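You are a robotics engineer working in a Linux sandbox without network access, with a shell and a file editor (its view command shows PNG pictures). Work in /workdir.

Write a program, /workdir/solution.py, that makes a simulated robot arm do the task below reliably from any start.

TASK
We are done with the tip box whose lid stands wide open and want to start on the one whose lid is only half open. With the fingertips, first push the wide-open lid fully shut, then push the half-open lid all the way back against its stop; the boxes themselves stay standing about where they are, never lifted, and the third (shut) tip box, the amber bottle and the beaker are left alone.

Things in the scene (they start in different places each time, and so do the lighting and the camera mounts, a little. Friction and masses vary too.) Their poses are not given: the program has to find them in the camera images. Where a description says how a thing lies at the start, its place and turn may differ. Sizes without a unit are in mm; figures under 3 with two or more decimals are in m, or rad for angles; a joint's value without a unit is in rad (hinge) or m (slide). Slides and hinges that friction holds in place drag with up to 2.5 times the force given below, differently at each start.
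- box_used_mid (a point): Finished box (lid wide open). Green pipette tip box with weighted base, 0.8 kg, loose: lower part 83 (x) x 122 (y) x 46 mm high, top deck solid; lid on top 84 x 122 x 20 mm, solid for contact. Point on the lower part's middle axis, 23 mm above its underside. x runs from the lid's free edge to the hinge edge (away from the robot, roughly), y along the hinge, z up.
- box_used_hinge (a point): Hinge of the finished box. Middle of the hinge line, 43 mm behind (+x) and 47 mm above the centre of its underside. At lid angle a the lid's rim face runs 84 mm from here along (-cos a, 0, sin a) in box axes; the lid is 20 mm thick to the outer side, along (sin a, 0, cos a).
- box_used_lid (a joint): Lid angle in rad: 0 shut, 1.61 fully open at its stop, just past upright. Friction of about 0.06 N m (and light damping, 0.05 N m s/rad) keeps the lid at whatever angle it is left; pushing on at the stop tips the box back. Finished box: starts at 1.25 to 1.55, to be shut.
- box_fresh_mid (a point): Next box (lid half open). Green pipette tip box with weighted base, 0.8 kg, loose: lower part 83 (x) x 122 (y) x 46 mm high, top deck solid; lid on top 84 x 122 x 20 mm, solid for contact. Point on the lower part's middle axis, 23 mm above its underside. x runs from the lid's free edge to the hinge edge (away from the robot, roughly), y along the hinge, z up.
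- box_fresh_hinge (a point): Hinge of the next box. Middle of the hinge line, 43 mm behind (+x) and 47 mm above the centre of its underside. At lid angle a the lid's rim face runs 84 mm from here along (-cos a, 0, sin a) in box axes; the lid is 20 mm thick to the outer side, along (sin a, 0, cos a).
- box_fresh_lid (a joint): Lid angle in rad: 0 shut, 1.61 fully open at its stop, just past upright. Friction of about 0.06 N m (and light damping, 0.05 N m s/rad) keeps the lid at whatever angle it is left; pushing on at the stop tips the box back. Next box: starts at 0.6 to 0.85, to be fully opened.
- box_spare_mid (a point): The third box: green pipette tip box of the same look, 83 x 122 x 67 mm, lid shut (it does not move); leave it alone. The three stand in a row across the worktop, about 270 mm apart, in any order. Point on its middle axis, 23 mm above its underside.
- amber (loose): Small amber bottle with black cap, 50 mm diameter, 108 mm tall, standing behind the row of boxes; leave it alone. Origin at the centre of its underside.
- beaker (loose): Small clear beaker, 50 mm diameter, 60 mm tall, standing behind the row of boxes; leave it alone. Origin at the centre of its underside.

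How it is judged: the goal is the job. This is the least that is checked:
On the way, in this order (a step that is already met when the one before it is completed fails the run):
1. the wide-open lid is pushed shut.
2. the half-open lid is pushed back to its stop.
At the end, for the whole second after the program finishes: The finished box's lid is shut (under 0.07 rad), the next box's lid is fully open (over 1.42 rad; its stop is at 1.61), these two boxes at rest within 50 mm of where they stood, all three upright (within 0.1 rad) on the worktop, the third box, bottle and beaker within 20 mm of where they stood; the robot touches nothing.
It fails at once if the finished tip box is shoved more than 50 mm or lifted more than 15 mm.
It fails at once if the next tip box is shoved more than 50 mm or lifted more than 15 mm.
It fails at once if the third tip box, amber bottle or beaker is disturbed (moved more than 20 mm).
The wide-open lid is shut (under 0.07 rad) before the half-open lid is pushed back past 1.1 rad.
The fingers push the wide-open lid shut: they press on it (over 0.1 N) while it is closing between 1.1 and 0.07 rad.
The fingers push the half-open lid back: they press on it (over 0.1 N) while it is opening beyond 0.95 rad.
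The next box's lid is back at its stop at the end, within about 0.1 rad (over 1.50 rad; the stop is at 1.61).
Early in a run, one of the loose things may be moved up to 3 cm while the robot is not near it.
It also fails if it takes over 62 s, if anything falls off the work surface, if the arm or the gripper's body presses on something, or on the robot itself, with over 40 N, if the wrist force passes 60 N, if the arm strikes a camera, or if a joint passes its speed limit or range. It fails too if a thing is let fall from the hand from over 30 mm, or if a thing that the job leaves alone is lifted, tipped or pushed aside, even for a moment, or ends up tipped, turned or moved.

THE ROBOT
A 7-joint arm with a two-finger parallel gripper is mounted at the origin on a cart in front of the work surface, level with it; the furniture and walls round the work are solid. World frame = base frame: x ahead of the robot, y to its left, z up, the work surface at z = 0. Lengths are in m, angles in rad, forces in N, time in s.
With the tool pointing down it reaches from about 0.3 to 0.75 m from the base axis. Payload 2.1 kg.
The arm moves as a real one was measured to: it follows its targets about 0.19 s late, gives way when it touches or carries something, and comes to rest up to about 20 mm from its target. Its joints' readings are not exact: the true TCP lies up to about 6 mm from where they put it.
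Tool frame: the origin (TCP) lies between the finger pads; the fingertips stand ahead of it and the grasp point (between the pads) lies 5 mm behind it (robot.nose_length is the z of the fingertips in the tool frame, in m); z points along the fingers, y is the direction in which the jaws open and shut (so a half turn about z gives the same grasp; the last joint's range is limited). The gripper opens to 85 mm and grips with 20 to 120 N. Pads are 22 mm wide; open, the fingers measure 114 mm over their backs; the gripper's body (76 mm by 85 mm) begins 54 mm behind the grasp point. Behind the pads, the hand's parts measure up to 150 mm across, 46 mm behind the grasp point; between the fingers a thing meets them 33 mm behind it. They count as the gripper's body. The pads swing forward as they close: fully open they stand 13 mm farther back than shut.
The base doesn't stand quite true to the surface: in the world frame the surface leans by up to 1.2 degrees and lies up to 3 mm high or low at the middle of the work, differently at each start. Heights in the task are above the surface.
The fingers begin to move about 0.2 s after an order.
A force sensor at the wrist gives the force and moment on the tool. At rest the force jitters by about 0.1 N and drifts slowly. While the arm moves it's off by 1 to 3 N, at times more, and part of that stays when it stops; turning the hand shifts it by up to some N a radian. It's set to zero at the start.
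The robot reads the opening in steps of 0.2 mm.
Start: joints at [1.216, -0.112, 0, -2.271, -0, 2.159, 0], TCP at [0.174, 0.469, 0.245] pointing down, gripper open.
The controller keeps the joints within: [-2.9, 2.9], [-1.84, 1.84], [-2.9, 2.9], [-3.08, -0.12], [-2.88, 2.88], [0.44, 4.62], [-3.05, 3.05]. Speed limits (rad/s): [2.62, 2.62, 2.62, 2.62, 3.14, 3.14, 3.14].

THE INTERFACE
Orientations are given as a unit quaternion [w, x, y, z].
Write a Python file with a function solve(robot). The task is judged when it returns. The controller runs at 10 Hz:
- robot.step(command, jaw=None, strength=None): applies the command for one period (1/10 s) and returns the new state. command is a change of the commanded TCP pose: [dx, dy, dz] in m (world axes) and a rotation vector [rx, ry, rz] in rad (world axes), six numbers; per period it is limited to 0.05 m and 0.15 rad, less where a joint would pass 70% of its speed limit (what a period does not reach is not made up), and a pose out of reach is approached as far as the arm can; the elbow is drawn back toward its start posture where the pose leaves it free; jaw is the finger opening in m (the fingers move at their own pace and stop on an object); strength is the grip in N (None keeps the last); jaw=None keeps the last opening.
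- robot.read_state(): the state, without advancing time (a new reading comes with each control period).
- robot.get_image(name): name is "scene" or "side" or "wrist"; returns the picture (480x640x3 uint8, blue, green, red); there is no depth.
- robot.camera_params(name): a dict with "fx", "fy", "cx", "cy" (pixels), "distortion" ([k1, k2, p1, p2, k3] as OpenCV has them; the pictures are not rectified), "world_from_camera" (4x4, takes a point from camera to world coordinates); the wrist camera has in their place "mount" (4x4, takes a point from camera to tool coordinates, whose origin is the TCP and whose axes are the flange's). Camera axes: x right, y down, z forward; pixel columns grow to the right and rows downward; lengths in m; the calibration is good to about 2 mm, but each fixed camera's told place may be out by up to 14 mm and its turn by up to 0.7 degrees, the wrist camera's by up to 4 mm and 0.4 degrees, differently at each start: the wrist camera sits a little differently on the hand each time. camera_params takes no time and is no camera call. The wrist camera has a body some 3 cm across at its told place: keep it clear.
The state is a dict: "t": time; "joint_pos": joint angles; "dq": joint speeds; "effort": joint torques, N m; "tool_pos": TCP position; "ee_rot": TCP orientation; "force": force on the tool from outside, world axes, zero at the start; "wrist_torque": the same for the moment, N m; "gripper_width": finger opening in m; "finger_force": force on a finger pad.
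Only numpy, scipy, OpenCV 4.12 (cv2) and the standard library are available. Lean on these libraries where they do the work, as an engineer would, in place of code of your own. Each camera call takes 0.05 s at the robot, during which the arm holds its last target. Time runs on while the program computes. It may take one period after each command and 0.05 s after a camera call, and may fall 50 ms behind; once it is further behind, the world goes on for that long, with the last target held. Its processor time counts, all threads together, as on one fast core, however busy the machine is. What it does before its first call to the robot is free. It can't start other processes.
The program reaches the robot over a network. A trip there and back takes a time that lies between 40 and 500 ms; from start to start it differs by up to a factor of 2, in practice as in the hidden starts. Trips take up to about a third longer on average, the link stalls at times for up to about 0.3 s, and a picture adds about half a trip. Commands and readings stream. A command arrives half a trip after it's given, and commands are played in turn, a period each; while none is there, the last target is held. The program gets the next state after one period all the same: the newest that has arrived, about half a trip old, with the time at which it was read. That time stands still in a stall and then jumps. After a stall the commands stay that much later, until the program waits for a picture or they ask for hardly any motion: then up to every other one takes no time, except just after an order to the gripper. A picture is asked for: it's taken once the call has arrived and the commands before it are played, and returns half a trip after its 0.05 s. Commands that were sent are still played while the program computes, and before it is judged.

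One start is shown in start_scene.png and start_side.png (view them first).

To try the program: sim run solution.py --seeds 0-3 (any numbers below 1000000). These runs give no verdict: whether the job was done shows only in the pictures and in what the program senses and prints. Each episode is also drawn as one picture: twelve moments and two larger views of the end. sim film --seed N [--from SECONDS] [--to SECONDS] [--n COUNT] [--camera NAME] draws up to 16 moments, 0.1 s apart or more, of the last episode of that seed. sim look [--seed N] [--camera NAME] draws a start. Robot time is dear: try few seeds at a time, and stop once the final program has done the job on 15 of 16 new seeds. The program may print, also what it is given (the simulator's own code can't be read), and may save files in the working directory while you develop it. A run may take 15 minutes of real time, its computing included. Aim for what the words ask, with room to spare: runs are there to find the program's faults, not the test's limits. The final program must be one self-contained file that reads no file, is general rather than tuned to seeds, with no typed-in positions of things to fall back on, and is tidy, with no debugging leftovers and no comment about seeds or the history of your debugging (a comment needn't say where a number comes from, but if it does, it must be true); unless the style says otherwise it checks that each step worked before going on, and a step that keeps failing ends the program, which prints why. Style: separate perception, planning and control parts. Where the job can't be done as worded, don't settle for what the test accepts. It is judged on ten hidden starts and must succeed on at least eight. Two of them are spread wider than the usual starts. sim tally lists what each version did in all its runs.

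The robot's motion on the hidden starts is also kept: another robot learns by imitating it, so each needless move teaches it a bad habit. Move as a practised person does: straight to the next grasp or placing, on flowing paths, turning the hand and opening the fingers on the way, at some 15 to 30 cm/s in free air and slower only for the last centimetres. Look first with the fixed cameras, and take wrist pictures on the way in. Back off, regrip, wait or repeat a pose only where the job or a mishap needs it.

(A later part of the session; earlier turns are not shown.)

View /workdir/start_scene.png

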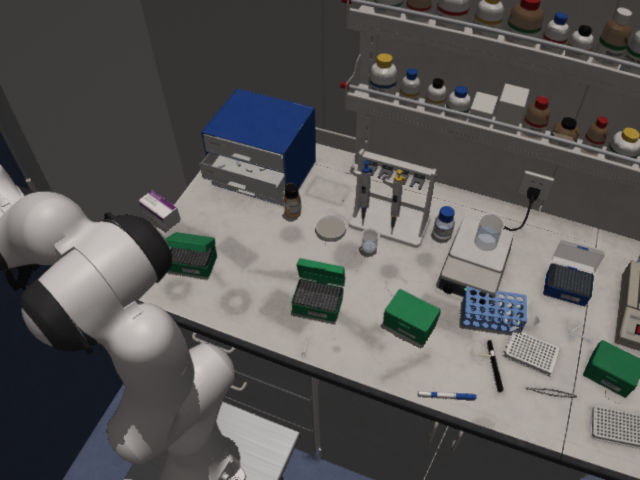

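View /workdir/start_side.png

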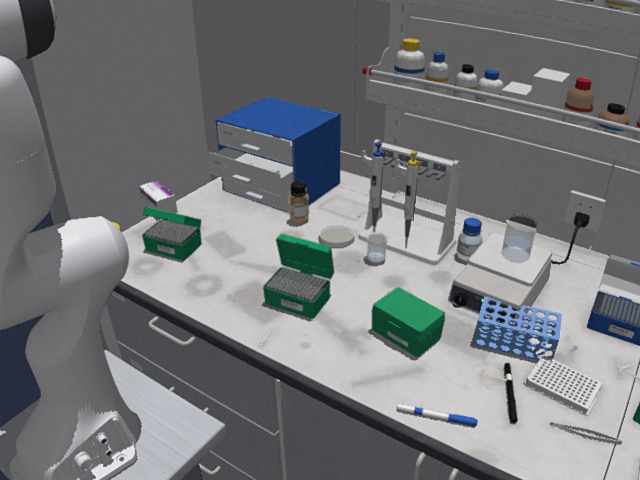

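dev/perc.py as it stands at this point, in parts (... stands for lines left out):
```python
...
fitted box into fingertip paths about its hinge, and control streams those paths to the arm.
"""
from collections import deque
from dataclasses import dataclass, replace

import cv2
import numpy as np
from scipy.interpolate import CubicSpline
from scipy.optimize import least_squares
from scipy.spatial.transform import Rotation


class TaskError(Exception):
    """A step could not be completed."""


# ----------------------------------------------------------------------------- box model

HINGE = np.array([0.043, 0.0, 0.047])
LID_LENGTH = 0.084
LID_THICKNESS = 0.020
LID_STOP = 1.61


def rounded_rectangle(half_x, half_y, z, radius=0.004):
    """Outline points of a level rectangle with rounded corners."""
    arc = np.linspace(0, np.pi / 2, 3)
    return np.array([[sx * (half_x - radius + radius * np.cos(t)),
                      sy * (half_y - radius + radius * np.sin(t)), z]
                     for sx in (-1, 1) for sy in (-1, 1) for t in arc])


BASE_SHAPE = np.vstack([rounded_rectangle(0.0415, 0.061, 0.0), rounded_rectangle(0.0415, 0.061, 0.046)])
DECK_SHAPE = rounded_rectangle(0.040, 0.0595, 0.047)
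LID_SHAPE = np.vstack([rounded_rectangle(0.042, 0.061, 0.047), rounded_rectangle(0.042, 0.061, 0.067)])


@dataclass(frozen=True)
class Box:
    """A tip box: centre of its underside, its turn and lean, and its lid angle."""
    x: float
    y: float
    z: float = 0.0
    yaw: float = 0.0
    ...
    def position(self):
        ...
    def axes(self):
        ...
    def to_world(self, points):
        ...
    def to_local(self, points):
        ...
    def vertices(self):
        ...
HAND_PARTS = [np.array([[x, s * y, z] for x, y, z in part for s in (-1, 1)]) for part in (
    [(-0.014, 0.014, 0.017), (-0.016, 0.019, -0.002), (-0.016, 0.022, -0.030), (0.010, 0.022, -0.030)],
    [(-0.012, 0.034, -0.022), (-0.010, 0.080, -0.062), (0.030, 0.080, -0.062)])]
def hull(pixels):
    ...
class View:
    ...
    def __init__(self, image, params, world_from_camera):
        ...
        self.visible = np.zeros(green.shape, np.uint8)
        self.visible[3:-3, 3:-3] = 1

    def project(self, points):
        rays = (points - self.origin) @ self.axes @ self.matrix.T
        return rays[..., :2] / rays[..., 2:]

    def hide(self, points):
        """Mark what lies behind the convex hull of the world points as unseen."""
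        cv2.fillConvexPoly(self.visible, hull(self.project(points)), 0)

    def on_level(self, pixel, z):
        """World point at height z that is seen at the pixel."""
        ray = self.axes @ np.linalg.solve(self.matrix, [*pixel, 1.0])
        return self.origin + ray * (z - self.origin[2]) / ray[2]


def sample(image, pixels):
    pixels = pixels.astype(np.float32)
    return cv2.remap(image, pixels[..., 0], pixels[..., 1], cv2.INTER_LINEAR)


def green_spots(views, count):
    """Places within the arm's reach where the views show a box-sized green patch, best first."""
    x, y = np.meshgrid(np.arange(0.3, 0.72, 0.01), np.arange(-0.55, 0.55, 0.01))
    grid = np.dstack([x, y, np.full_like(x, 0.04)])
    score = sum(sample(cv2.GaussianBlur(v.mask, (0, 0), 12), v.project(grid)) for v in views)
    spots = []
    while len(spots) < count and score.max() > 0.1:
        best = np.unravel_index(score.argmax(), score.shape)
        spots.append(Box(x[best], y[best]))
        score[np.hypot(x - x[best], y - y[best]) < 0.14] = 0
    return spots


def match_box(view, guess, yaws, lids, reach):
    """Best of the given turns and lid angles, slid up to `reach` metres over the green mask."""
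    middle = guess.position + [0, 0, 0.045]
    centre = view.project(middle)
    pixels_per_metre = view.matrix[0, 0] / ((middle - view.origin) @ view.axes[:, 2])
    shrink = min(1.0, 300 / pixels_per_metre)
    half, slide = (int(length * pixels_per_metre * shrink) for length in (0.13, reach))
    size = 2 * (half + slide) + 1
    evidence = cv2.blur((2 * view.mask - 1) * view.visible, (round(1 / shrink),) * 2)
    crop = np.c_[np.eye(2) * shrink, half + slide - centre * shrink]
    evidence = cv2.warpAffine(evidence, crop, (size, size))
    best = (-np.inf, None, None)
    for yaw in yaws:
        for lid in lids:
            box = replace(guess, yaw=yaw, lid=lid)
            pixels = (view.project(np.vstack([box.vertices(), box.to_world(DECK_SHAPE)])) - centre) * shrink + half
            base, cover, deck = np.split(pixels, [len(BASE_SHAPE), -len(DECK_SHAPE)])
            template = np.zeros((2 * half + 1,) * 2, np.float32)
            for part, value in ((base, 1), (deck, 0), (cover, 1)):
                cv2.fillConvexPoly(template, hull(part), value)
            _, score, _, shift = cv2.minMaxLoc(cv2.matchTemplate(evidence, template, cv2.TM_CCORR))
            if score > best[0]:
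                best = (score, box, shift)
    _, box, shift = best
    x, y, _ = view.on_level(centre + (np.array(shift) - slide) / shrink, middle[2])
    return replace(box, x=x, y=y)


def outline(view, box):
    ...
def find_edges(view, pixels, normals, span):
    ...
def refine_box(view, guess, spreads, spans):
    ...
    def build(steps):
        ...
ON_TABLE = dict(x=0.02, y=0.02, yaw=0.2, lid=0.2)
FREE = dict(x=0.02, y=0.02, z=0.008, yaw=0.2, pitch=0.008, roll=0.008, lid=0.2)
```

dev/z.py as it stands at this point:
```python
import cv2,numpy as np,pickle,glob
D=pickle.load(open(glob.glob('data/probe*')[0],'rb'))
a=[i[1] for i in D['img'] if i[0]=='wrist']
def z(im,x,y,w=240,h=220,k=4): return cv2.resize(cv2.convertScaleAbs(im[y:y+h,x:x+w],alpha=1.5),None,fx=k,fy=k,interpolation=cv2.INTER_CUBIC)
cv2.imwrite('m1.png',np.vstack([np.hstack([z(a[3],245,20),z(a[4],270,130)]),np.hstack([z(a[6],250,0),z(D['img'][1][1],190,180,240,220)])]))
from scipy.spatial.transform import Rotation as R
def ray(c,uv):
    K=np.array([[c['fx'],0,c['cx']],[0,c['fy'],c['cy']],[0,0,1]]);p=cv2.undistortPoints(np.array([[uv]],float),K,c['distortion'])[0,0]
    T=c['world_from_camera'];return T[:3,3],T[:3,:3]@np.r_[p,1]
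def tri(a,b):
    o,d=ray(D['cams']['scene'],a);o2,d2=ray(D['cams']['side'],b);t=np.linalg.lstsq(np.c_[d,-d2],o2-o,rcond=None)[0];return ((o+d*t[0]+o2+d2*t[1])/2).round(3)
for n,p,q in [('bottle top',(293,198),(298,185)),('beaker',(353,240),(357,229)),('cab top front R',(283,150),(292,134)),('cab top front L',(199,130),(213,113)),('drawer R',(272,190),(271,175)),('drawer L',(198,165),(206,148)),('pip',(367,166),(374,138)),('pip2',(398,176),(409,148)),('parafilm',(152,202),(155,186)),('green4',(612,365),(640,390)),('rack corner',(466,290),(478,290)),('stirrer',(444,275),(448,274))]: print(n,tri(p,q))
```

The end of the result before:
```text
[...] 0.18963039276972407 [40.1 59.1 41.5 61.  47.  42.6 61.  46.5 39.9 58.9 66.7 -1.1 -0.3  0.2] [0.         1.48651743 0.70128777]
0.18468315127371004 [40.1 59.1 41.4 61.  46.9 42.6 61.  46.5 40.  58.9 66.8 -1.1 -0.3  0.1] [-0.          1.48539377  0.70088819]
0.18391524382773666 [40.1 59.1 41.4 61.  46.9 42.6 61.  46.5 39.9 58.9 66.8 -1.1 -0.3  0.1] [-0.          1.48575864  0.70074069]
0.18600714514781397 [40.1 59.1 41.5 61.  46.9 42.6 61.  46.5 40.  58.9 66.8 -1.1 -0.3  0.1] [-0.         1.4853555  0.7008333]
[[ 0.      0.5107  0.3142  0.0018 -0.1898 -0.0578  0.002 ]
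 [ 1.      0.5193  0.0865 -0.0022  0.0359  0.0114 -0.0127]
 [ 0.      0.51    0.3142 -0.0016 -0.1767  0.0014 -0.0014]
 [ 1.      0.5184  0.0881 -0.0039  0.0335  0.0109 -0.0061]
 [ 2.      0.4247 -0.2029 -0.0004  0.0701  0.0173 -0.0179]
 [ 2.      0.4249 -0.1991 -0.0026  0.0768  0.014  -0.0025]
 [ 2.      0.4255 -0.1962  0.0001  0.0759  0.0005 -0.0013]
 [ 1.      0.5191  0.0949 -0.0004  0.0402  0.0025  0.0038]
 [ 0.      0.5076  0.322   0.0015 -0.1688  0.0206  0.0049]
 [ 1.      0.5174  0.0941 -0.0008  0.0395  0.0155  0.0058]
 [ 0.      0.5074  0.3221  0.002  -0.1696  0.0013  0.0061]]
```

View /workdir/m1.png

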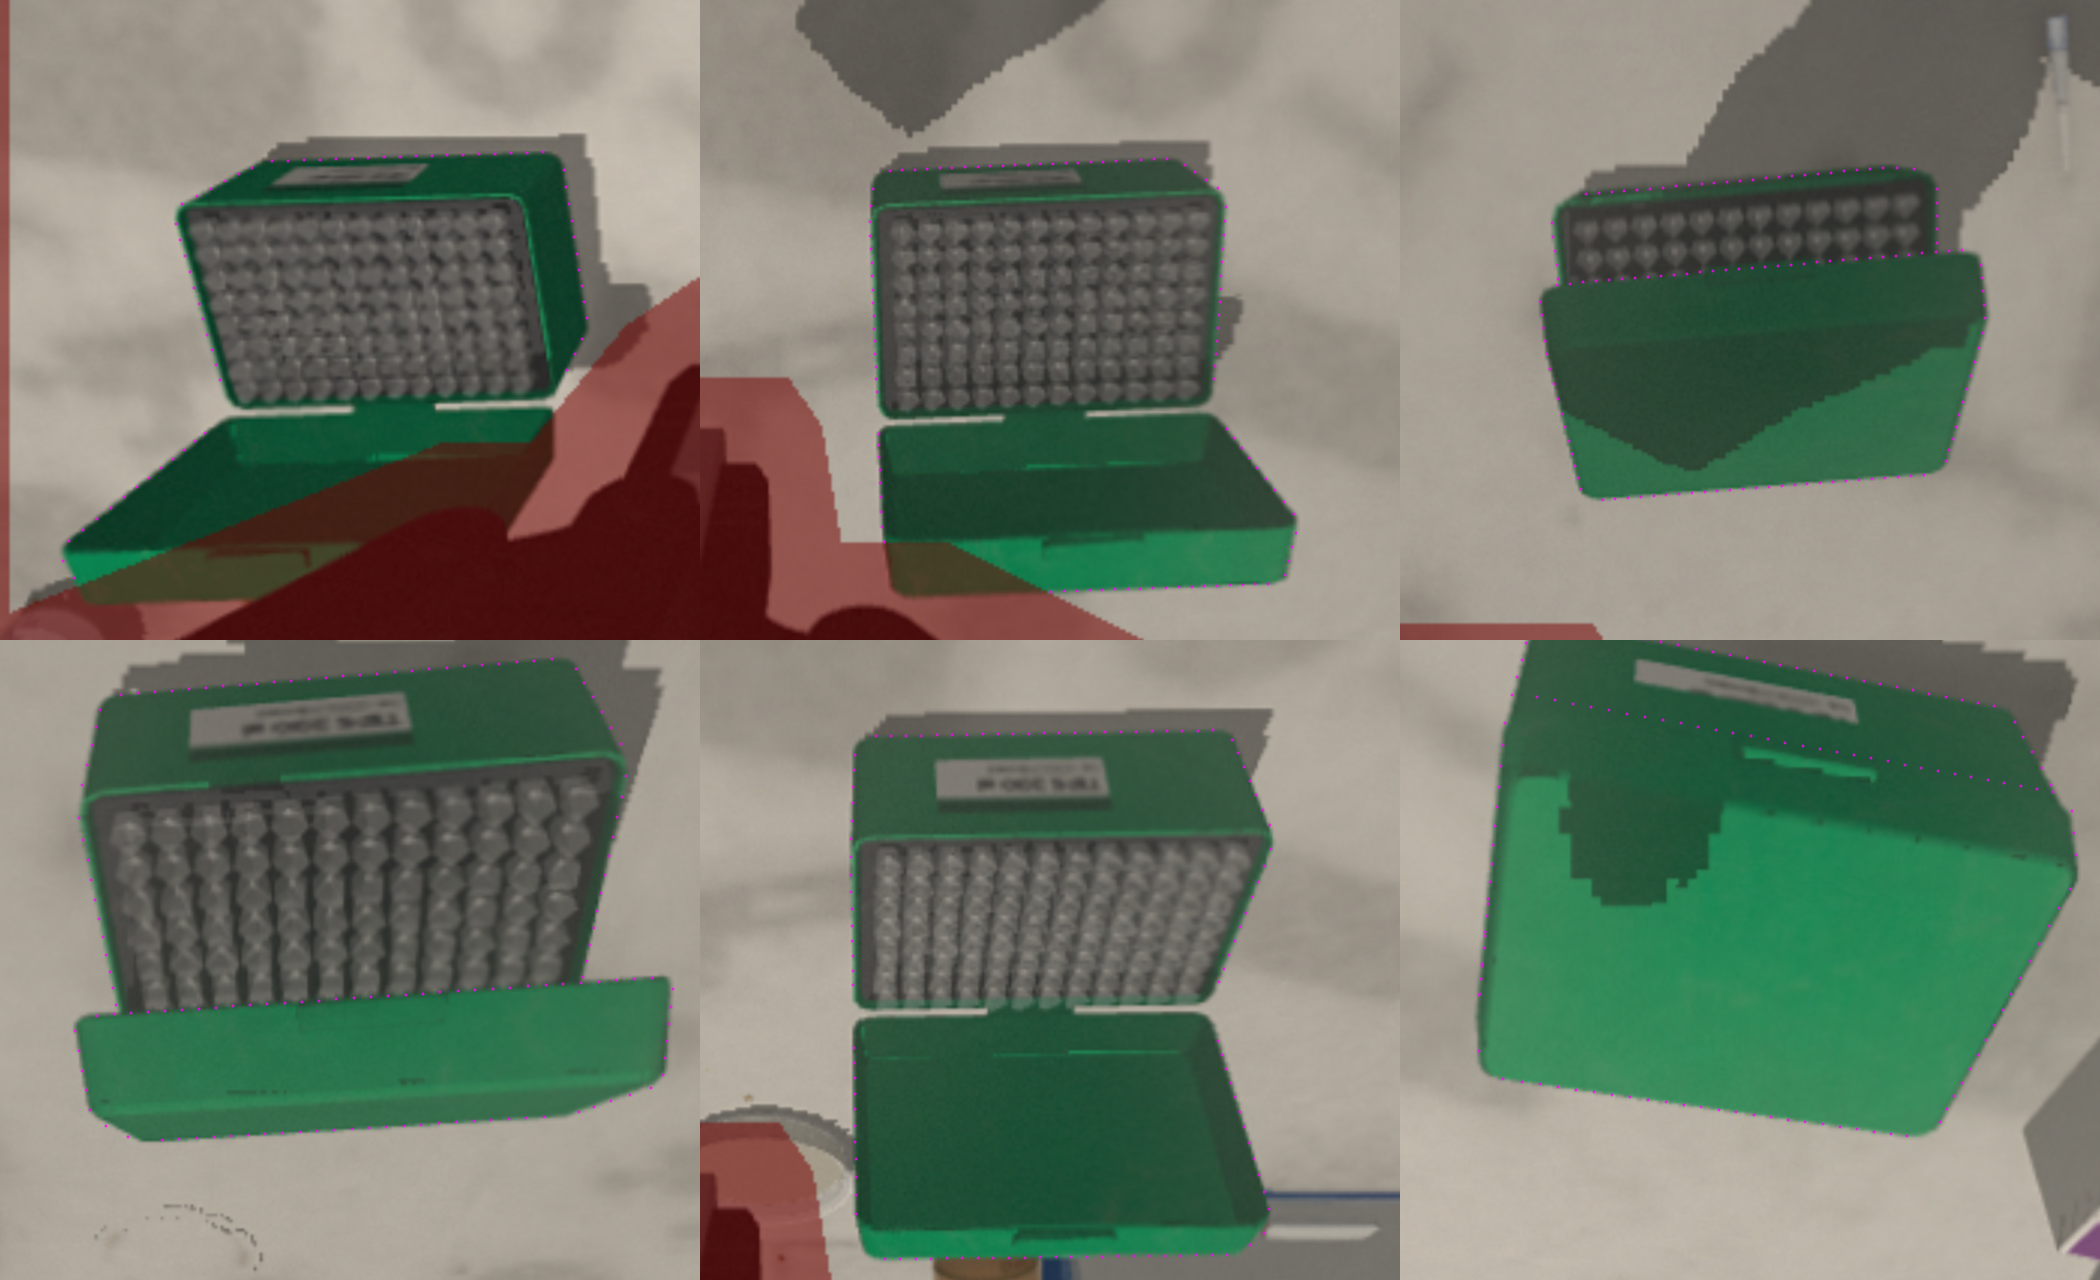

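```bash
cd /workdir; python3 - <<'E'
s=open('dev/perc.py').read()
s=s.replace('''from scipy.interpolate import CubicSpline
from scipy.optimize import least_squares
''','')
s=s.replace('''LID_STOP = 1.61
''','''LID_STOP = 1.61
UP = np.array([0.0, 0.0, 1.0])
BACK = np.array([1.0, 0.0, 0.0])
''')
a=s.index("BASE_SHAPE = ");b=s.index("@dataclass")
s=s[:a]+'''# Both parts are widest where they meet.
BASE_SHAPE = np.vstack([rounded_rectangle(0.040, 0.059, 0.0), rounded_rectangle(0.0415, 0.061, 0.047)])
LID_SHAPE = np.vstack([rounded_rectangle(0.0425, 0.061, 0.0467), rounded_rectangle(0.040, 0.059, 0.067)])
DECK_SHAPE = rounded_rectangle(0.040, 0.0595, 0.047)


'''+s[b:]
a=s.index("def green_spots");b=s.index("def match_box")
s=s[:a]+'''def greenest_spot(views):
    """The place within the arm's reach where the views show the largest green patch."""
    x, y = np.meshgrid(np.arange(0.3, 0.72, 0.01), np.arange(-0.55, 0.55, 0.01))
    grid = np.dstack([x, y, np.full_like(x, 0.045)])
    score = np.zeros_like(x)
    for view in views:
        filled = cv2.morphologyEx(view.mask * view.visible, cv2.MORPH_CLOSE, np.ones((25, 5), np.uint8))
        score += sample(cv2.blur(cv2.blur(filled, (35, 35)), (21, 21)), view.project(grid))
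    return Box(x.flat[score.argmax()], y.flat[score.argmax()])


'''+s[b:]
s=s[:s.index("ON_TABLE")]
s+='''def survey(views):
    """Find the row of three boxes in the fixed views; return the wide-open and the half-open one."""
    boxes = []
    for _ in range(3):
        spot, fits = greenest_spot(views), []
        for view in views:
            rough = match_box(view, spot, np.linspace(-1, 1, 11), (0.0, 0.72, 1.4), reach=0.06)
            fits.append(refine_box(view, rough, dict(x=0.02, y=0.02, yaw=0.2, lid=0.2), spans=(5, 3, 2)))
        for view, (box, support) in zip(views, fits):
            if support > 0.4:
                view.hide(box.vertices(), margin=2)
        box, support = max(fits, key=lambda fit: fit[1])
        if support > 0.4:
            boxes.append(box)
    wide = [box for box in boxes if box.lid > 1.05]
    half = [box for box in boxes if 0.35 < box.lid <= 1.05]
    if len(wide) != 1 or len(half) != 1:
        raise TaskError(f"expected one wide-open and one half-open box, saw lids at "
                        f"{[round(float(box.lid), 2) for box in boxes]} rad")
    return wide[0], half[0]


def track_box(view, guess):
    """Fit a box in a wrist view, from a guess that is good to a few millimetres."""
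    spreads = dict(x=0.02, y=0.02, z=0.008, yaw=0.2, pitch=0.015, roll=0.015, lid=0.2)
    box, support = refine_box(view, guess, spreads, spans=(14, 10, 6, 3, 3))
    if support < 0.5:
        raise TaskError(f"the wrist camera cannot make out the box (outline match {support:.0%})")
    return box


def locate_box(view, guess, lids):
    """Fit a box in a wrist view, from a guess that may be some centimetres out."""
    rough = match_box(view, guess, [guess.yaw], [guess.lid], reach=0.07)
    rough = match_box(view, rough, guess.yaw + np.array([-0.2, 0.0, 0.2]), lids, reach=0.02)
    return track_box(view, rough)


# ----------------------------------------------------------------------------- planning
# A route is a list of (point, speed) for the middle of the shut fingertips, which point down.

PERIOD = 0.1
ACCELERATION = 0.5
TRAVEL_SPEED = 0.27
LOOK_SPEED = 0.10
LOOK_HEIGHT = 0.17          # 4 cm above an upright lid
PAD_HALF_WIDTH = 0.011
CHECK_ANGLE = 1.42          # the opening lid is measured here, to size the last push


def lid_point(lid, along, out):
    """Box-frame point `along` the lid from its hinge and `out` from its rim face."""
    c, s = np.cos(lid), np.sin(lid)
    return HINGE + along * np.array([-c, 0, s]) + out * np.array([s, 0, c])


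def at_height(point, z):
    return np.array([point[0], point[1], z])


def behind_lid(lid, along, gap=0.0):
    """Fingertip place that bears on the lid's outer face, or stands `gap` off it."""
    return lid_point(lid, along, LID_THICKNESS + gap) + PAD_HALF_WIDTH * BACK


def under_edge(lid, overlap):
    """Fingertip place that bears on the lid's free edge, the tips `overlap` below it."""
    return lid_point(lid, LID_LENGTH, 0.0) - PAD_HALF_WIDTH * BACK - overlap * UP


def shutting_stroke(box):
    """Come down behind the lid and follow it round until it is pressed shut.

    The tips slip toward the hinge at first, so that their friction holds the box down.
    """
    stroke = [(behind_lid(box.lid, 0.074, gap=0.015), 0.07)]
    for lid in np.linspace(box.lid, 0.0, 13):
        swept = box.lid - lid
        speed = min(0.04 + 0.12 * swept, 0.11, 0.03 + 0.2 * lid)
        stroke.append((behind_lid(lid, 0.063 + 0.006 * np.exp(-swept / 0.3)), speed))
    stroke.append((stroke[-1][0] - 0.020 * UP, 0.02))
    return [(box.to_world(point), speed) for point, speed in stroke]


def opening_stroke(box):
    """Come down in front of the lid and scoop its free edge up and back, short of the stop.

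    The tips rise faster than the edge at first, so that their friction lifts it and cannot jam it.
    """
    first = under_edge(box.lid, 0.023)
    slope = np.array([np.sin(box.lid), 0, np.cos(box.lid)])
    lead_in = first - 0.009 * slope
    stroke = [(at_height(first - 0.020 * BACK, lead_in[2]), 0.08), (lead_in, 0.05)]
    for lid in np.linspace(box.lid, max(CHECK_ANGLE, box.lid), 8):
        overlap = 0.015 + 0.008 * np.exp((box.lid - lid) / 0.3)
        stroke.append((under_edge(lid, overlap), np.interp(lid, [1.1, CHECK_ANGLE], [0.06, 0.03])))
    return [(box.to_world(point), speed) for point, speed in stroke]


def travel_route(start, stroke):
    """Over the boxes to the place above a stroke from which the wrist camera looks."""
    look = at_height(stroke[0][0], LOOK_HEIGHT)
    route = [(look + 0.03 * UP, TRAVEL_SPEED), (look, LOOK_SPEED)]
    if start[2] < LOOK_HEIGHT:
        route.insert(0, (at_height(start, LOOK_HEIGHT + 0.01), TRAVEL_SPEED))
    return route


def descent_route(stroke):
    """Into a stroke from above, lining up with it while still higher than the lid."""
    return [(at_height(stroke[0][0], LOOK_HEIGHT - 0.02), 0.15)] + stroke


def stop_target(box, tip):
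    """Where fingertips that now bear on the opening lid must go to bring it to its stop."""
    remaining = lid_point(LID_STOP, LID_LENGTH, 0.0) - lid_point(box.lid, LID_LENGTH, 0.0)
    return tip + box.axes @ (remaining + 0.001 * BACK)


def leaving_route(box):
    """Off the opened lid and up, to where the wrist camera sees the whole box."""
    off = under_edge(LID_STOP, 0.012) - 0.025 * BACK
    return [(box.to_world(off), 0.12), (box.to_world(at_height(off - 0.005 * BACK, LOOK_HEIGHT)), 0.2)]


def round_corners(knots, largest_cut=0.09):
    """Dense rows of (x, y, z, speed) along a polyline of such rows, with parabolic corners."""
    lengths = np.linalg.norm(np.diff(knots[:, :3], axis=0), axis=1)
    shares = np.full(len(lengths), 0.5)
    shares[[0, -1]] = 0.95
    shares = np.minimum(shares, largest_cut / lengths)
    u = np.linspace(0, 1, 30)[:, None]
    rows = [knots[:1]]
    for i in range(1, len(knots) - 1):
        enter = knots[i] + shares[i - 1] * (knots[i - 1] - knots[i])
        leave = knots[i] + shares[i] * (knots[i + 1] - knots[i])
        rows.append((1 - u) * rows[-1][-1] + u * enter)
        rows.append((1 - u) ** 2 * enter + 2 * u * (1 - u) * knots[i] + u ** 2 * leave)
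    rows.append((1 - u) * rows[-1][-1] + u * knots[-1])
    return distinct_rows(np.vstack(rows), 1e-6)


def distinct_rows(rows, tolerance):
    return rows[np.r_[True, np.linalg.norm(np.diff(rows[:, :3], axis=0), axis=1) > tolerance]]


def trajectory(start, velocity, route, halt, least_periods=1):
    """One fingertip position per period along a route, carrying on from the present velocity."""
    speed = np.linalg.norm(velocity)
    lead = [(start, route[0][1]), (start + 0.08 * velocity, route[0][1])]
    rows = round_corners(distinct_rows(np.array([[*point, cap] for point, cap in lead + route]), 1e-4))
    points, speeds = rows[:, :3], rows[:, 3]
    moves = np.diff(points, axis=0)
    lengths = np.linalg.norm(moves, axis=1)
    bend = np.linalg.norm(np.diff(moves / lengths[:, None], axis=0), axis=1) / (lengths[1:] + lengths[:-1]) * 2
    speeds[1:-1] = np.minimum(speeds[1:-1], np.sqrt(1.5 * ACCELERATION / (bend + 1e-6)))
    speeds[0] = speed
    if halt:
        speeds[-1] = 0.0
    gain = 2 * ACCELERATION * np.r_[0, np.cumsum(lengths)]
    squared = np.minimum(np.minimum.accumulate(speeds ** 2 - gain) + gain,
                         np.minimum.accumulate((speeds ** 2 + gain)[::-1])[::-1] - gain)
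    speeds = np.sqrt(np.maximum(squared, 1e-6))
    times = np.r_[0, np.cumsum(2 * lengths / (speeds[1:] + speeds[:-1]))]
    ticks = np.linspace(0, times[-1], max(round(times[-1] / PERIOD), least_periods) + 1)[1:]
    return np.column_stack([np.interp(ticks, times, axis) for axis in points.T])


# ----------------------------------------------------------------------------- control

BUMP_FORCE = 12.0
SHUT_FORCE = 6.0            # well above what the hinge's friction can hold


def pointing_down(yaw):
    return Rotation.from_euler("ZX", [yaw, np.pi])


def tool_rotation(state):
    return Rotation.from_quat(np.roll(state["ee_rot"], -1))


class Arm:
    """Streams fingertip paths with the fingers shut, and trims out the arm's sag and friction."""

    def __init__(self, robot):
        self.robot = robot
        self.state = robot.read_state()
        self.rotation = tool_rotation(self.state)
        self.yaw = self.rotation.as_euler("ZYX")[0]
        self.commanded = np.array(self.state["tool_pos"])
        self.trail = deque([self.tip] * 2, maxlen=9)
        self.trim = np.zeros(3)
        self.force_zero = np.zeros(3)

    @property
    def tip(self):
        return self.state["tool_pos"] + tool_rotation(self.state).apply([0, 0, self.robot.nose_length])

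    @property
    def force(self):
        return self.state["force"] - self.force_zero

    def step(self, point, yaw):
        """Send the fingertips toward a point for one period; say whether a new reading came."""
        rotation = pointing_down(yaw)
        target = point + self.trim + self.robot.nose_length * UP
        command = np.r_[target - self.commanded, (rotation * self.rotation.inv()).as_rotvec()]
        self.commanded, self.rotation, self.yaw = target, rotation, yaw
        self.trail.append(point)
        before, self.state = self.state["t"], self.robot.step(command, jaw=0.0)
        return self.state["t"] > before

    def off_trail(self):
        """From the fingertips to the nearest point of the recent path, which is free of lag."""
        trail, tip = np.array(self.trail), self.tip
        legs = np.diff(trail, axis=0)
        share = np.clip(((tip - trail[:-1]) * legs).sum(1) / ((legs ** 2).sum(1) + 1e-12), 0, 1)
        gaps = trail[:-1] + share[:, None] * legs - tip
        return gaps[np.linalg.norm(gaps, axis=1).argmin()]

    def follow(self, route, yaw=None, halt=False, until=lambda: False):
        """Run a route, turning to `yaw` on the way. Returns True if `until` ended it."""
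        start_yaw = self.yaw
        turn = 0.0 if yaw is None else yaw - start_yaw
        velocity = (self.trail[-1] - self.trail[-2]) / PERIOD
        points = trajectory(self.trail[-1], velocity, route, halt, least_periods=int(abs(turn) / 0.08) + 1)
        turn_periods = min(max(abs(turn) / 0.03, 5), len(points))
        for count, point in enumerate(points, 1):
            u = min(count / turn_periods, 1.0)
            if self.step(point, start_yaw + turn * u * u * (3 - 2 * u)):
                self.trim = np.clip(self.trim + 0.18 * self.off_trail(), -0.025, 0.025)
            if until():
                self.stop()
                return True
            self.check_force()
        return False

    def creep_to(self, target):
        """Advance slowly until the measured fingertips have come level with a nearby target."""
        heading = (target - self.tip) / np.linalg.norm(target - self.tip)
        under_way = deque([0.0] * 3, maxlen=3)
        fresh = True
        for _ in range(30):
            remaining = (target - self.tip) @ heading
            if remaining < 0.001:
                break
            advance = np.clip(0.6 * (remaining - sum(under_way)), 0.0, 0.003) if fresh else 0.0
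            under_way.append(advance)
            fresh = self.step(self.trail[-1] + advance * heading, self.yaw)
            self.check_force()
        self.stop()

    def stop(self):
        """Let the next route start from rest."""
        self.trail.append(self.trail[-1])

    def check_force(self):
        if np.linalg.norm(self.force) > BUMP_FORCE and self.force @ (self.trail[-1] - self.trail[-2]) < 0:
            self.stop()
            raise TaskError(f"the hand ran into something ({np.linalg.norm(self.force):.0f} N)")

    def zero_force(self):
        self.force_zero = np.array(self.state["force"])

    def fixed_views(self):
        params = {name: self.robot.camera_params(name) for name in ("scene", "side")}
        images = {name: self.robot.get_image(name) for name in params}
        return [View(images[name], params[name], params[name]["world_from_camera"]) for name in params]

    def wrist_view(self):
        params = self.robot.camera_params("wrist")
        image = self.robot.get_image("wrist")
        self.state = self.robot.read_state()
        pose = np.eye(4)
        pose[:3, :3], pose[:3, 3] = tool_rotation(self.state).as_matrix(), self.state["tool_pos"]
        view = View(image, params, pose @ params["mount"])
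        for part in HAND_PARTS:
            view.hide(part @ pose[:3, :3].T + pose[:3, 3])
        return view


# ----------------------------------------------------------------------------- task

ATTEMPTS = 3


def describe(box):
    return f"at ({box.x:.3f}, {box.y:.3f}, {box.z:.3f}), turned {box.yaw:.2f}, lid {box.lid:.3f} rad"


def approach(arm, box, stroke, lids):
    """Travel to above a stroke's start and measure the box from there."""
    arm.follow(travel_route(arm.trail[-1], stroke(box)), box.yaw)
    box = locate_box(arm.wrist_view(), box, lids)
    arm.zero_force()
    return box


def shut_lid(arm, box):
    box = approach(arm, box, shutting_stroke, lids=(1.25, 1.4, 1.55))
    print("finished box", describe(box))

    def pressed_home():
        return arm.force[2] > SHUT_FORCE and box.to_local(arm.tip)[2] < HINGE[2] + LID_THICKNESS + 0.010

    pressed = arm.follow(descent_route(shutting_stroke(box)), box.yaw, halt=True, until=pressed_home)
    box = track_box(arm.wrist_view(), replace(box, lid=0.0))
    print(f"pressed with {arm.force[2]:.1f} N:", describe(box))
    if not pressed:
        raise TaskError("the lid did not come down on the box")


def open_lid(arm, box):
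    box = approach(arm, box, opening_stroke, lids=(0.6, 0.72, 0.85))
    print("next box", describe(box))
    arm.follow(descent_route(opening_stroke(box)), box.yaw)
    view = arm.wrist_view()
    box = track_box(view, replace(box, lid=CHECK_ANGLE - 0.05))
    print("near the stop", describe(box))
    arm.creep_to(stop_target(box, arm.tip))
    arm.follow(leaving_route(box), halt=True)
    box = track_box(arm.wrist_view(), replace(box, lid=LID_STOP))
    print("opened", describe(box))


def solve(robot):
    arm = Arm(robot)
    try:
        used, fresh = survey(arm.fixed_views())
        print(describe(used), describe(fresh))
        shut_lid(arm, used)
        open_lid(arm, fresh)
    except TaskError as error:
        print("stopped:", error)
'''
s=s.replace('''    def hide(self, points):
        """Mark what lies behind the convex hull of the world points as unseen."""
        cv2.fillConvexPoly(self.visible, hull(self.project(points)), 0)
''','''    def hide(self, points, margin=0):
        """Mark the convex hull of the world points, and `margin` pixels round it, as unseen."""
        polygon = hull(self.project(points))
        cv2.fillConvexPoly(self.visible, polygon, 0)
        cv2.polylines(self.visible, [polygon], True, 0, 2 * margin + 1)
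''')
open('solution.py','w').write(s)
E
mkdir -p looks; for s in $(seq 10 49); do for c in scene side; do f=$(sim look --seed $s --camera $c | awk '{print $2}'); mv $f looks/${s}_$c.png; done; done
cat > dev/t2.py <<'E'
import sys,pickle,glob,time; sys.path.insert(0,'.')
import solution as S; from solution import *
cv2.setNumThreads(1)
C=pickle.load(open(glob.glob('data/probe*')[0],'rb'))['cams']
o=S.refine_box;L=[]
def rb(*a,**k): r=o(*a,**k);L.append(r);return r
S.refine_box=rb;T=[]
for s in range(10,50):
    L.clear();t=time.time()
    ims=[cv2.imread(f'looks/{s}_{n}.png') for n in('scene','side')]
    vs=[View(im,C[n],C[n]['world_from_camera']) for im,n in zip(ims,('scene','side'))]
    try: survey(vs);e=''
    except TaskError as x:e=x
    print(s,'%.2f'%(time.time()-t),' | '.join('%.2f %5.2f %5.2f %5.2f q%.2f'%(b.x,b.y,b.yaw,b.lid,q) for b,q in L),e)
    T.append(ims[1][170:380,100:480])
cv2.imwrite('m1.png',np.vstack([np.hstack(T[i:i+5]) for i in range(0,40,5)]))
E
python3 dev/t2.py
```

View /workdir/m1.png

```text
10 0.18 0.48  0.01 -0.11 -0.07 q0.70 | 0.48 -0.00 -0.32 -0.06 q0.15 | 0.59  0.20  0.06  0.81 q0.93 | 0.56  0.12  0.02  0.78 q0.79 | 0.52 -0.28 -0.11  1.48 q1.00 | 0.57 -0.33 -0.78 -0.01 q0.27 
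11 0.17 0.49 -0.30  0.37 -0.15 q0.79 | 0.44 -0.35  0.35 -0.29 q0.73 | 0.63 -0.07 -0.47  1.46 q0.90 | 0.57 -0.13 -0.53  1.41 q0.63 | 0.52  0.16 -0.20  0.75 q0.90 | 0.47  0.10 -0.22  0.74 q0.51 
12 0.17 0.56  0.07 -0.32  0.71 q0.82 | 0.49  0.01 -0.39  0.72 q0.53 | 0.43  0.30 -0.90  1.07 q0.27 | 0.42  0.27 -0.31 -0.20 q0.61 | 0.54 -0.29 -0.06  1.29 q0.74 | 0.48 -0.35 -1.05  0.66 q0.13 
13 0.17 0.53  0.05 -0.08 -0.02 q0.73 | 0.46 -0.03 -0.08 -0.31 q0.59 | 0.62 -0.12 -0.05  0.74 q0.95 | 0.54 -0.19 -0.04  0.71 q0.66 | 0.58  0.24  0.15  1.30 q0.93 | 0.49  0.14  0.16  1.13 q0.64 
14 0.17 0.52  0.32  0.28  0.82 q0.78 | 0.51  0.29  0.21  0.78 q0.84 | 0.50 -0.23 -0.47 -0.05 q0.73 | 0.46 -0.27 -0.52 -0.16 q0.63 | 0.43  0.04  0.07  1.31 q0.97 | 0.41  0.01  0.01  1.28 q0.90 
15 0.17 0.57 -0.22  0.24  0.64 q0.85 | 0.60 -0.12 -0.77  0.66 q0.42 | 0.50  0.32  0.22 -0.13 q0.61 | 0.44  0.23  0.19 -0.31 q0.48 | 0.55 -0.23  0.00  0.00 q0.00 | 0.51 -0.27  0.26  0.59 q0.64 expected one wide-open and one half-open box, saw lids at [0.64, -0.13, 0.59] rad
16 0.18 0.47  0.28 -0.11 -0.12 q0.63 | 0.46  0.25 -0.15 -0.06 q0.73 | 0.54 -0.03 -0.52  0.72 q0.73 | 0.51 -0.07 -0.55  0.73 q0.83 | 0.48 -0.28 -0.45  1.47 q0.79 | 0.45 -0.32 -0.49  1.49 q0.94 
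17 0.18 0.52  0.04  0.44 -0.11 q0.79 | 0.51 -0.00  0.41 -0.29 q0.75 | 0.54 -0.27 -0.47  1.41 q0.94 | 0.52 -0.31 -0.53  1.37 q0.72 | 0.39  0.25  0.07  0.84 q0.91 | 0.40  0.21 -0.06  0.77 q0.73 
18 0.18 0.52  0.23 -0.40  0.65 q0.81 | 0.50  0.19 -0.46  0.64 q0.61 | 0.53 -0.01  0.39 -0.20 q0.78 | 0.51 -0.04  0.43 -0.32 q0.69 | 0.45 -0.26  0.06  1.41 q0.96 | 0.43 -0.29  0.06  1.33 q0.70 
19 0.17 0.42 -0.15  0.08  0.77 q0.85 | 0.39 -0.20  0.10  0.76 q0.71 | 0.54  0.30  0.11 -0.13 q0.70 | 0.48  0.25  0.10 -0.27 q0.63 | 0.54  0.04 -0.56  1.44 q0.85 | 0.49 -0.02 -0.56  1.43 q0.70 
20 0.17 0.61 -0.01  0.24  1.43 q0.99 | 0.56 -0.08  0.22  1.22 q0.68 | 0.62 -0.20 -0.46  0.64 q0.94 | 0.56 -0.26 -0.55  0.61 q0.52 | 0.45  0.26  0.04 -0.10 q0.70 | 0.42  0.19 -0.06 -0.28 q0.55 
21 0.18 0.50  0.02  0.27 -0.18 q0.76 | 0.44 -0.05  0.28 -0.29 q0.69 | 0.53 -0.32 -0.13  1.27 q0.84 | 0.49 -0.39 -0.10  1.25 q0.78 | 0.49  0.34 -0.08  0.84 q0.58 | 0.42  0.26 -0.09  0.81 q0.67 
22 0.17 0.57  0.21  0.17  0.70 q0.71 | 0.54  0.13  0.05  0.64 q0.55 | 0.51 -0.28  0.29 -0.13 q0.74 | 0.47 -0.33  0.27 -0.31 q0.76 | 0.58  0.13  0.38  0.72 q0.40 | 0.54  0.13  0.00  0.00 q0.00 expected one wide-open and one half-open box, saw lids at [0.7, -0.31, 0.72] rad
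23 0.18 0.49 -0.12 -0.23  0.65 q0.96 | 0.44 -0.17 -0.23  0.66 q0.58 | 0.62  0.30 -0.13 -0.05 q0.71 | 0.56  0.24 -0.16 -0.24 q0.64 | 0.60  0.13 -0.05  1.27 q0.99 | 0.55  0.07 -0.08  1.21 q0.73 
24 0.17 0.55 -0.25 -0.16 -0.12 q0.60 | 0.50 -0.31 -0.21 -0.33 q0.64 | 0.49  0.12  0.11  0.83 q0.63 | 0.45  0.04  0.04  0.75 q0.67 | 0.43  0.36 -0.70  1.28 q0.13 | 0.43  0.28 -0.43  0.69 q0.44 expected one wide-open and one half-open box, saw lids at [-0.33, 0.75, 0.69] rad
25 0.18 0.54 -0.06  0.29  0.82 q0.90 | 0.54 -0.07  0.32  0.74 q0.72 | 0.52  0.28  0.17 -0.14 q0.72 | 0.52  0.25  0.11 -0.24 q0.61 | 0.46 -0.31  0.03  1.33 q0.87 | 0.47 -0.32  0.06  1.24 q0.72 
26 0.17 0.43 -0.18  0.07  0.80 q0.97 | 0.48 -0.04 -0.68  0.71 q0.44 | 0.58  0.28  0.06 -0.08 q0.71 | 0.55  0.17 -0.14 -0.25 q0.48 | 0.50  0.04 -0.01  1.34 q0.97 | 0.48 -0.01 -1.07  0.72 q0.28 
27 0.17 0.60  0.02  0.14 -0.12 q0.79 | 0.55 -0.04  0.08 -0.28 q0.67 | 0.56 -0.20  0.38  0.78 q0.95 | 0.52 -0.25  0.33  0.76 q0.83 | 0.58  0.27 -0.03  1.42 q0.97 | 0.55  0.21 -0.11  1.36 q0.81 
28 0.17 0.54  0.36 -0.66 -0.02 q0.33 | 0.51  0.28  0.11 -0.26 q0.67 | 0.61 -0.12  0.18  0.86 q0.66 | 0.58 -0.18  0.08  0.78 q0.67 | 0.57 -0.07 -0.38  1.40 q0.16 | 0.42 -0.13 -0.52  1.26 q0.67 
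29 0.17 0.52  0.01 -0.06 -0.19 q0.73 | 0.50 -0.03 -0.12 -0.22 q0.69 | 0.50  0.29  0.21  1.21 q0.90 | 0.50  0.25  0.13  1.22 q0.94 | 0.44 -0.21 -0.22  0.67 q0.80 | 0.41 -0.25 -0.28  0.71 q0.84 
30 0.17 0.49 -0.21  0.14 -0.15 q0.78 | 0.45 -0.26  0.18 -0.31 q0.71 | 0.54  0.14  0.22  1.32 q0.93 | 0.49  0.07  0.26  1.19 q0.66 | 0.54  0.39 -0.16  0.67 q0.52 | 0.47  0.31 -0.22  0.66 q0.50 
31 0.18 0.50  0.26  0.29  1.46 q0.33 | 0.50  0.23  0.27 -0.27 q0.65 | 0.58  0.07  0.44  0.96 q0.46 | 0.49 -0.00  0.41  1.27 q0.66 | 0.57 -0.26 -0.13  0.69 q0.68 | 0.53 -0.30 -0.11  0.66 q0.54 
32 0.17 0.48  0.03  0.15 -0.09 q0.61 | 0.46 -0.03  0.15 -0.29 q0.57 | 0.47  0.25  0.13  1.46 q0.76 | 0.55  0.26 -0.46 -0.06 q0.24 | 0.46 -0.13  0.02  0.80 q0.74 | 0.44 -0.18  0.01  0.76 q0.84 
33 0.17 0.58  0.15 -0.15  0.81 q0.61 | 0.56  0.12 -0.26  0.81 q0.66 | 0.57 -0.26  0.07 -0.11 q0.51 | 0.52 -0.29 -0.03 -0.29 q0.69 | 0.45  0.10 -0.33  1.46 q0.46 | 0.43  0.08 -0.44  1.46 q0.67 
34 0.17 0.56  0.04 -0.14 -0.11 q0.71 | 0.52 -0.01 -0.61 -0.04 q0.17 | 0.47 -0.12  0.54  0.82 q0.88 | 0.52 -0.01 -0.61 -0.04 q0.16 | 0.42  0.33 -0.29  1.52 q0.62 | 0.39  0.27 -0.65  1.42 q0.29 
35 0.17 0.60  0.30 -0.14  0.60 q0.95 | 0.53  0.22 -0.18  0.67 q0.55 | 0.49  0.01 -0.09 -0.04 q0.74 | 0.42 -0.05 -0.15 -0.27 q0.64 | 0.54 -0.30  0.23  1.35 q0.90 | 0.53 -0.34  0.29 -0.01 q0.48 
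36 0.17 0.54  0.33  0.52 -0.13 q0.74 | 0.48  0.25  0.45 -0.29 q0.68 | 0.59 -0.26 -0.22  0.66 q0.94 | 0.51 -0.32 -0.25  0.67 q0.55 | 0.47 -0.07 -0.30  1.36 q1.00 | 0.41 -0.13 -0.36  1.36 q0.79 
37 0.17 0.48 -0.32 -0.07 -0.21 q0.26 | 0.40 -0.35 -0.08 -0.28 q0.67 | 0.48 -0.32 -0.07 -0.20 q0.27 | 0.40 -0.36 -0.20  0.00 q0.00 | 0.48 -0.32 -0.07 -0.20 q0.27 | 0.40 -0.36 -0.20  0.00 q0.00 expected one wide-open and one half-open box, saw lids at [-0.28] rad
38 0.18 0.57  0.04  0.19 -0.12 q0.57 | 0.55  0.01  0.17 -0.29 q0.67 | 0.50  0.33  0.47  0.66 q0.32 | 0.49  0.29  0.41  0.64 q0.79 | 0.49 -0.22  0.09  1.25 q0.84 | 0.47 -0.25  0.08  1.25 q0.91 
39 0.17 0.58 -0.26 -0.10 -0.14 q0.75 | 0.53 -0.28 -0.11 -0.29 q0.68 | 0.47  0.15 -0.55  1.48 q0.37 | 0.41  0.12 -0.53  1.46 q0.35 | 0.47  0.15 -0.55  1.48 q0.37 | 0.41  0.12 -0.53  1.46 q0.35 expected one wide-open and one half-open box, saw lids at [-0.14] rad
40 0.17 0.54 -0.32  0.33 -0.03 q0.79 | 0.48 -0.35  0.34 -0.42 q0.60 | 0.53  0.23 -0.18  0.73 q0.98 | 0.47  0.18 -0.24  0.72 q0.48 | 0.57  0.05  0.23  1.42 q0.99 | 0.50  0.00  0.23  1.21 q0.65 
41 0.17 0.53 -0.26 -0.11 -0.13 q0.79 | 0.57 -0.30  0.42  0.72 q0.06 | 0.56  0.12  0.24  1.33 q0.94 | 0.64  0.12 -0.43 -0.03 q0.29 | 0.48  0.38 -0.71  1.44 q0.15 | 0.46  0.33 -0.02  0.64 q0.53 
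42 0.17 0.48  0.33  0.38  0.82 q0.69 | 0.42  0.25  0.34  0.79 q0.70 | 0.56 -0.28  0.08 -0.07 q0.77 | 0.48 -0.34  0.08 -0.31 q0.73 | 0.53 -0.02  0.01  1.42 q0.97 | 0.49 -0.10 -0.95  0.88 q0.20 
43 0.17 0.50 -0.30  0.03 -0.07 q0.83 | 0.48 -0.32  0.07 -0.30 q0.71 | 0.44  0.21 -0.31  0.73 q0.87 | 0.41  0.17 -0.30  0.73 q0.59 | 0.53 -0.12 -0.11  1.32 q0.88 | 0.50 -0.14 -0.08  1.24 q0.66 
44 0.17 0.50 -0.07 -0.64  0.71 q0.91 | 0.46 -0.12 -0.68  0.71 q0.53 | 0.48 -0.36 -0.43  1.37 q0.83 | 0.44 -0.40 -0.94  1.44 q0.14 | 0.55  0.27  0.23 -0.10 q0.71 | 0.49  0.20  0.34 -0.27 q0.45 
45 0.17 0.51  0.04 -0.24 -0.11 q0.71 | 0.44 -0.01 -0.21 -0.28 q0.61 | 0.48 -0.36 -0.06  0.77 q0.82 | 0.43 -0.40 -0.03  0.73 q0.57 | 0.58  0.21 -0.54  1.32 q0.86 | 0.50  0.15 -0.53  1.28 q0.77 
46 0.17 0.49 -0.27 -0.07 -0.14 q0.69 | 0.45 -0.29 -0.04 -0.29 q0.66 | 0.48  0.32 -0.54  1.43 q0.04 | 0.41  0.27  0.30  1.18 q0.59 | 0.56  0.03 -0.18  0.80 q0.75 | 0.50  0.00 -0.13  0.79 q0.68 
47 0.17 0.56  0.30  0.26 -0.20 q0.54 | 0.53  0.28  0.19 -0.27 q0.70 | 0.50 -0.04  0.10  1.42 q0.53 | 0.46 -0.06  0.04  1.41 q0.80 | 0.56 -0.25  0.33  0.78 q0.58 | 0.52 -0.27  0.30  0.73 q0.85 
48 0.17 0.56  0.16 -0.35  0.69 q0.90 | 0.54  0.12 -0.41  0.71 q0.67 | 0.59 -0.28 -0.29  0.23 q0.65 | 0.55 -0.32 -0.34 -0.27 q0.65 | 0.53 -0.10  0.17  1.40 q0.89 | 0.50 -0.13  0.11  1.33 q0.75 
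49 0.17 0.50 -0.29  0.05 -0.10 q0.80 | 0.47 -0.33  0.04 -0.17 q0.68 | 0.43 -0.11  0.06  1.41 q0.69 | 0.47 -0.11  0.14  0.77 q0.35 | 0.45  0.17  0.16  0.84 q0.64 | 0.43  0.17  0.18  0.80 q0.31
```

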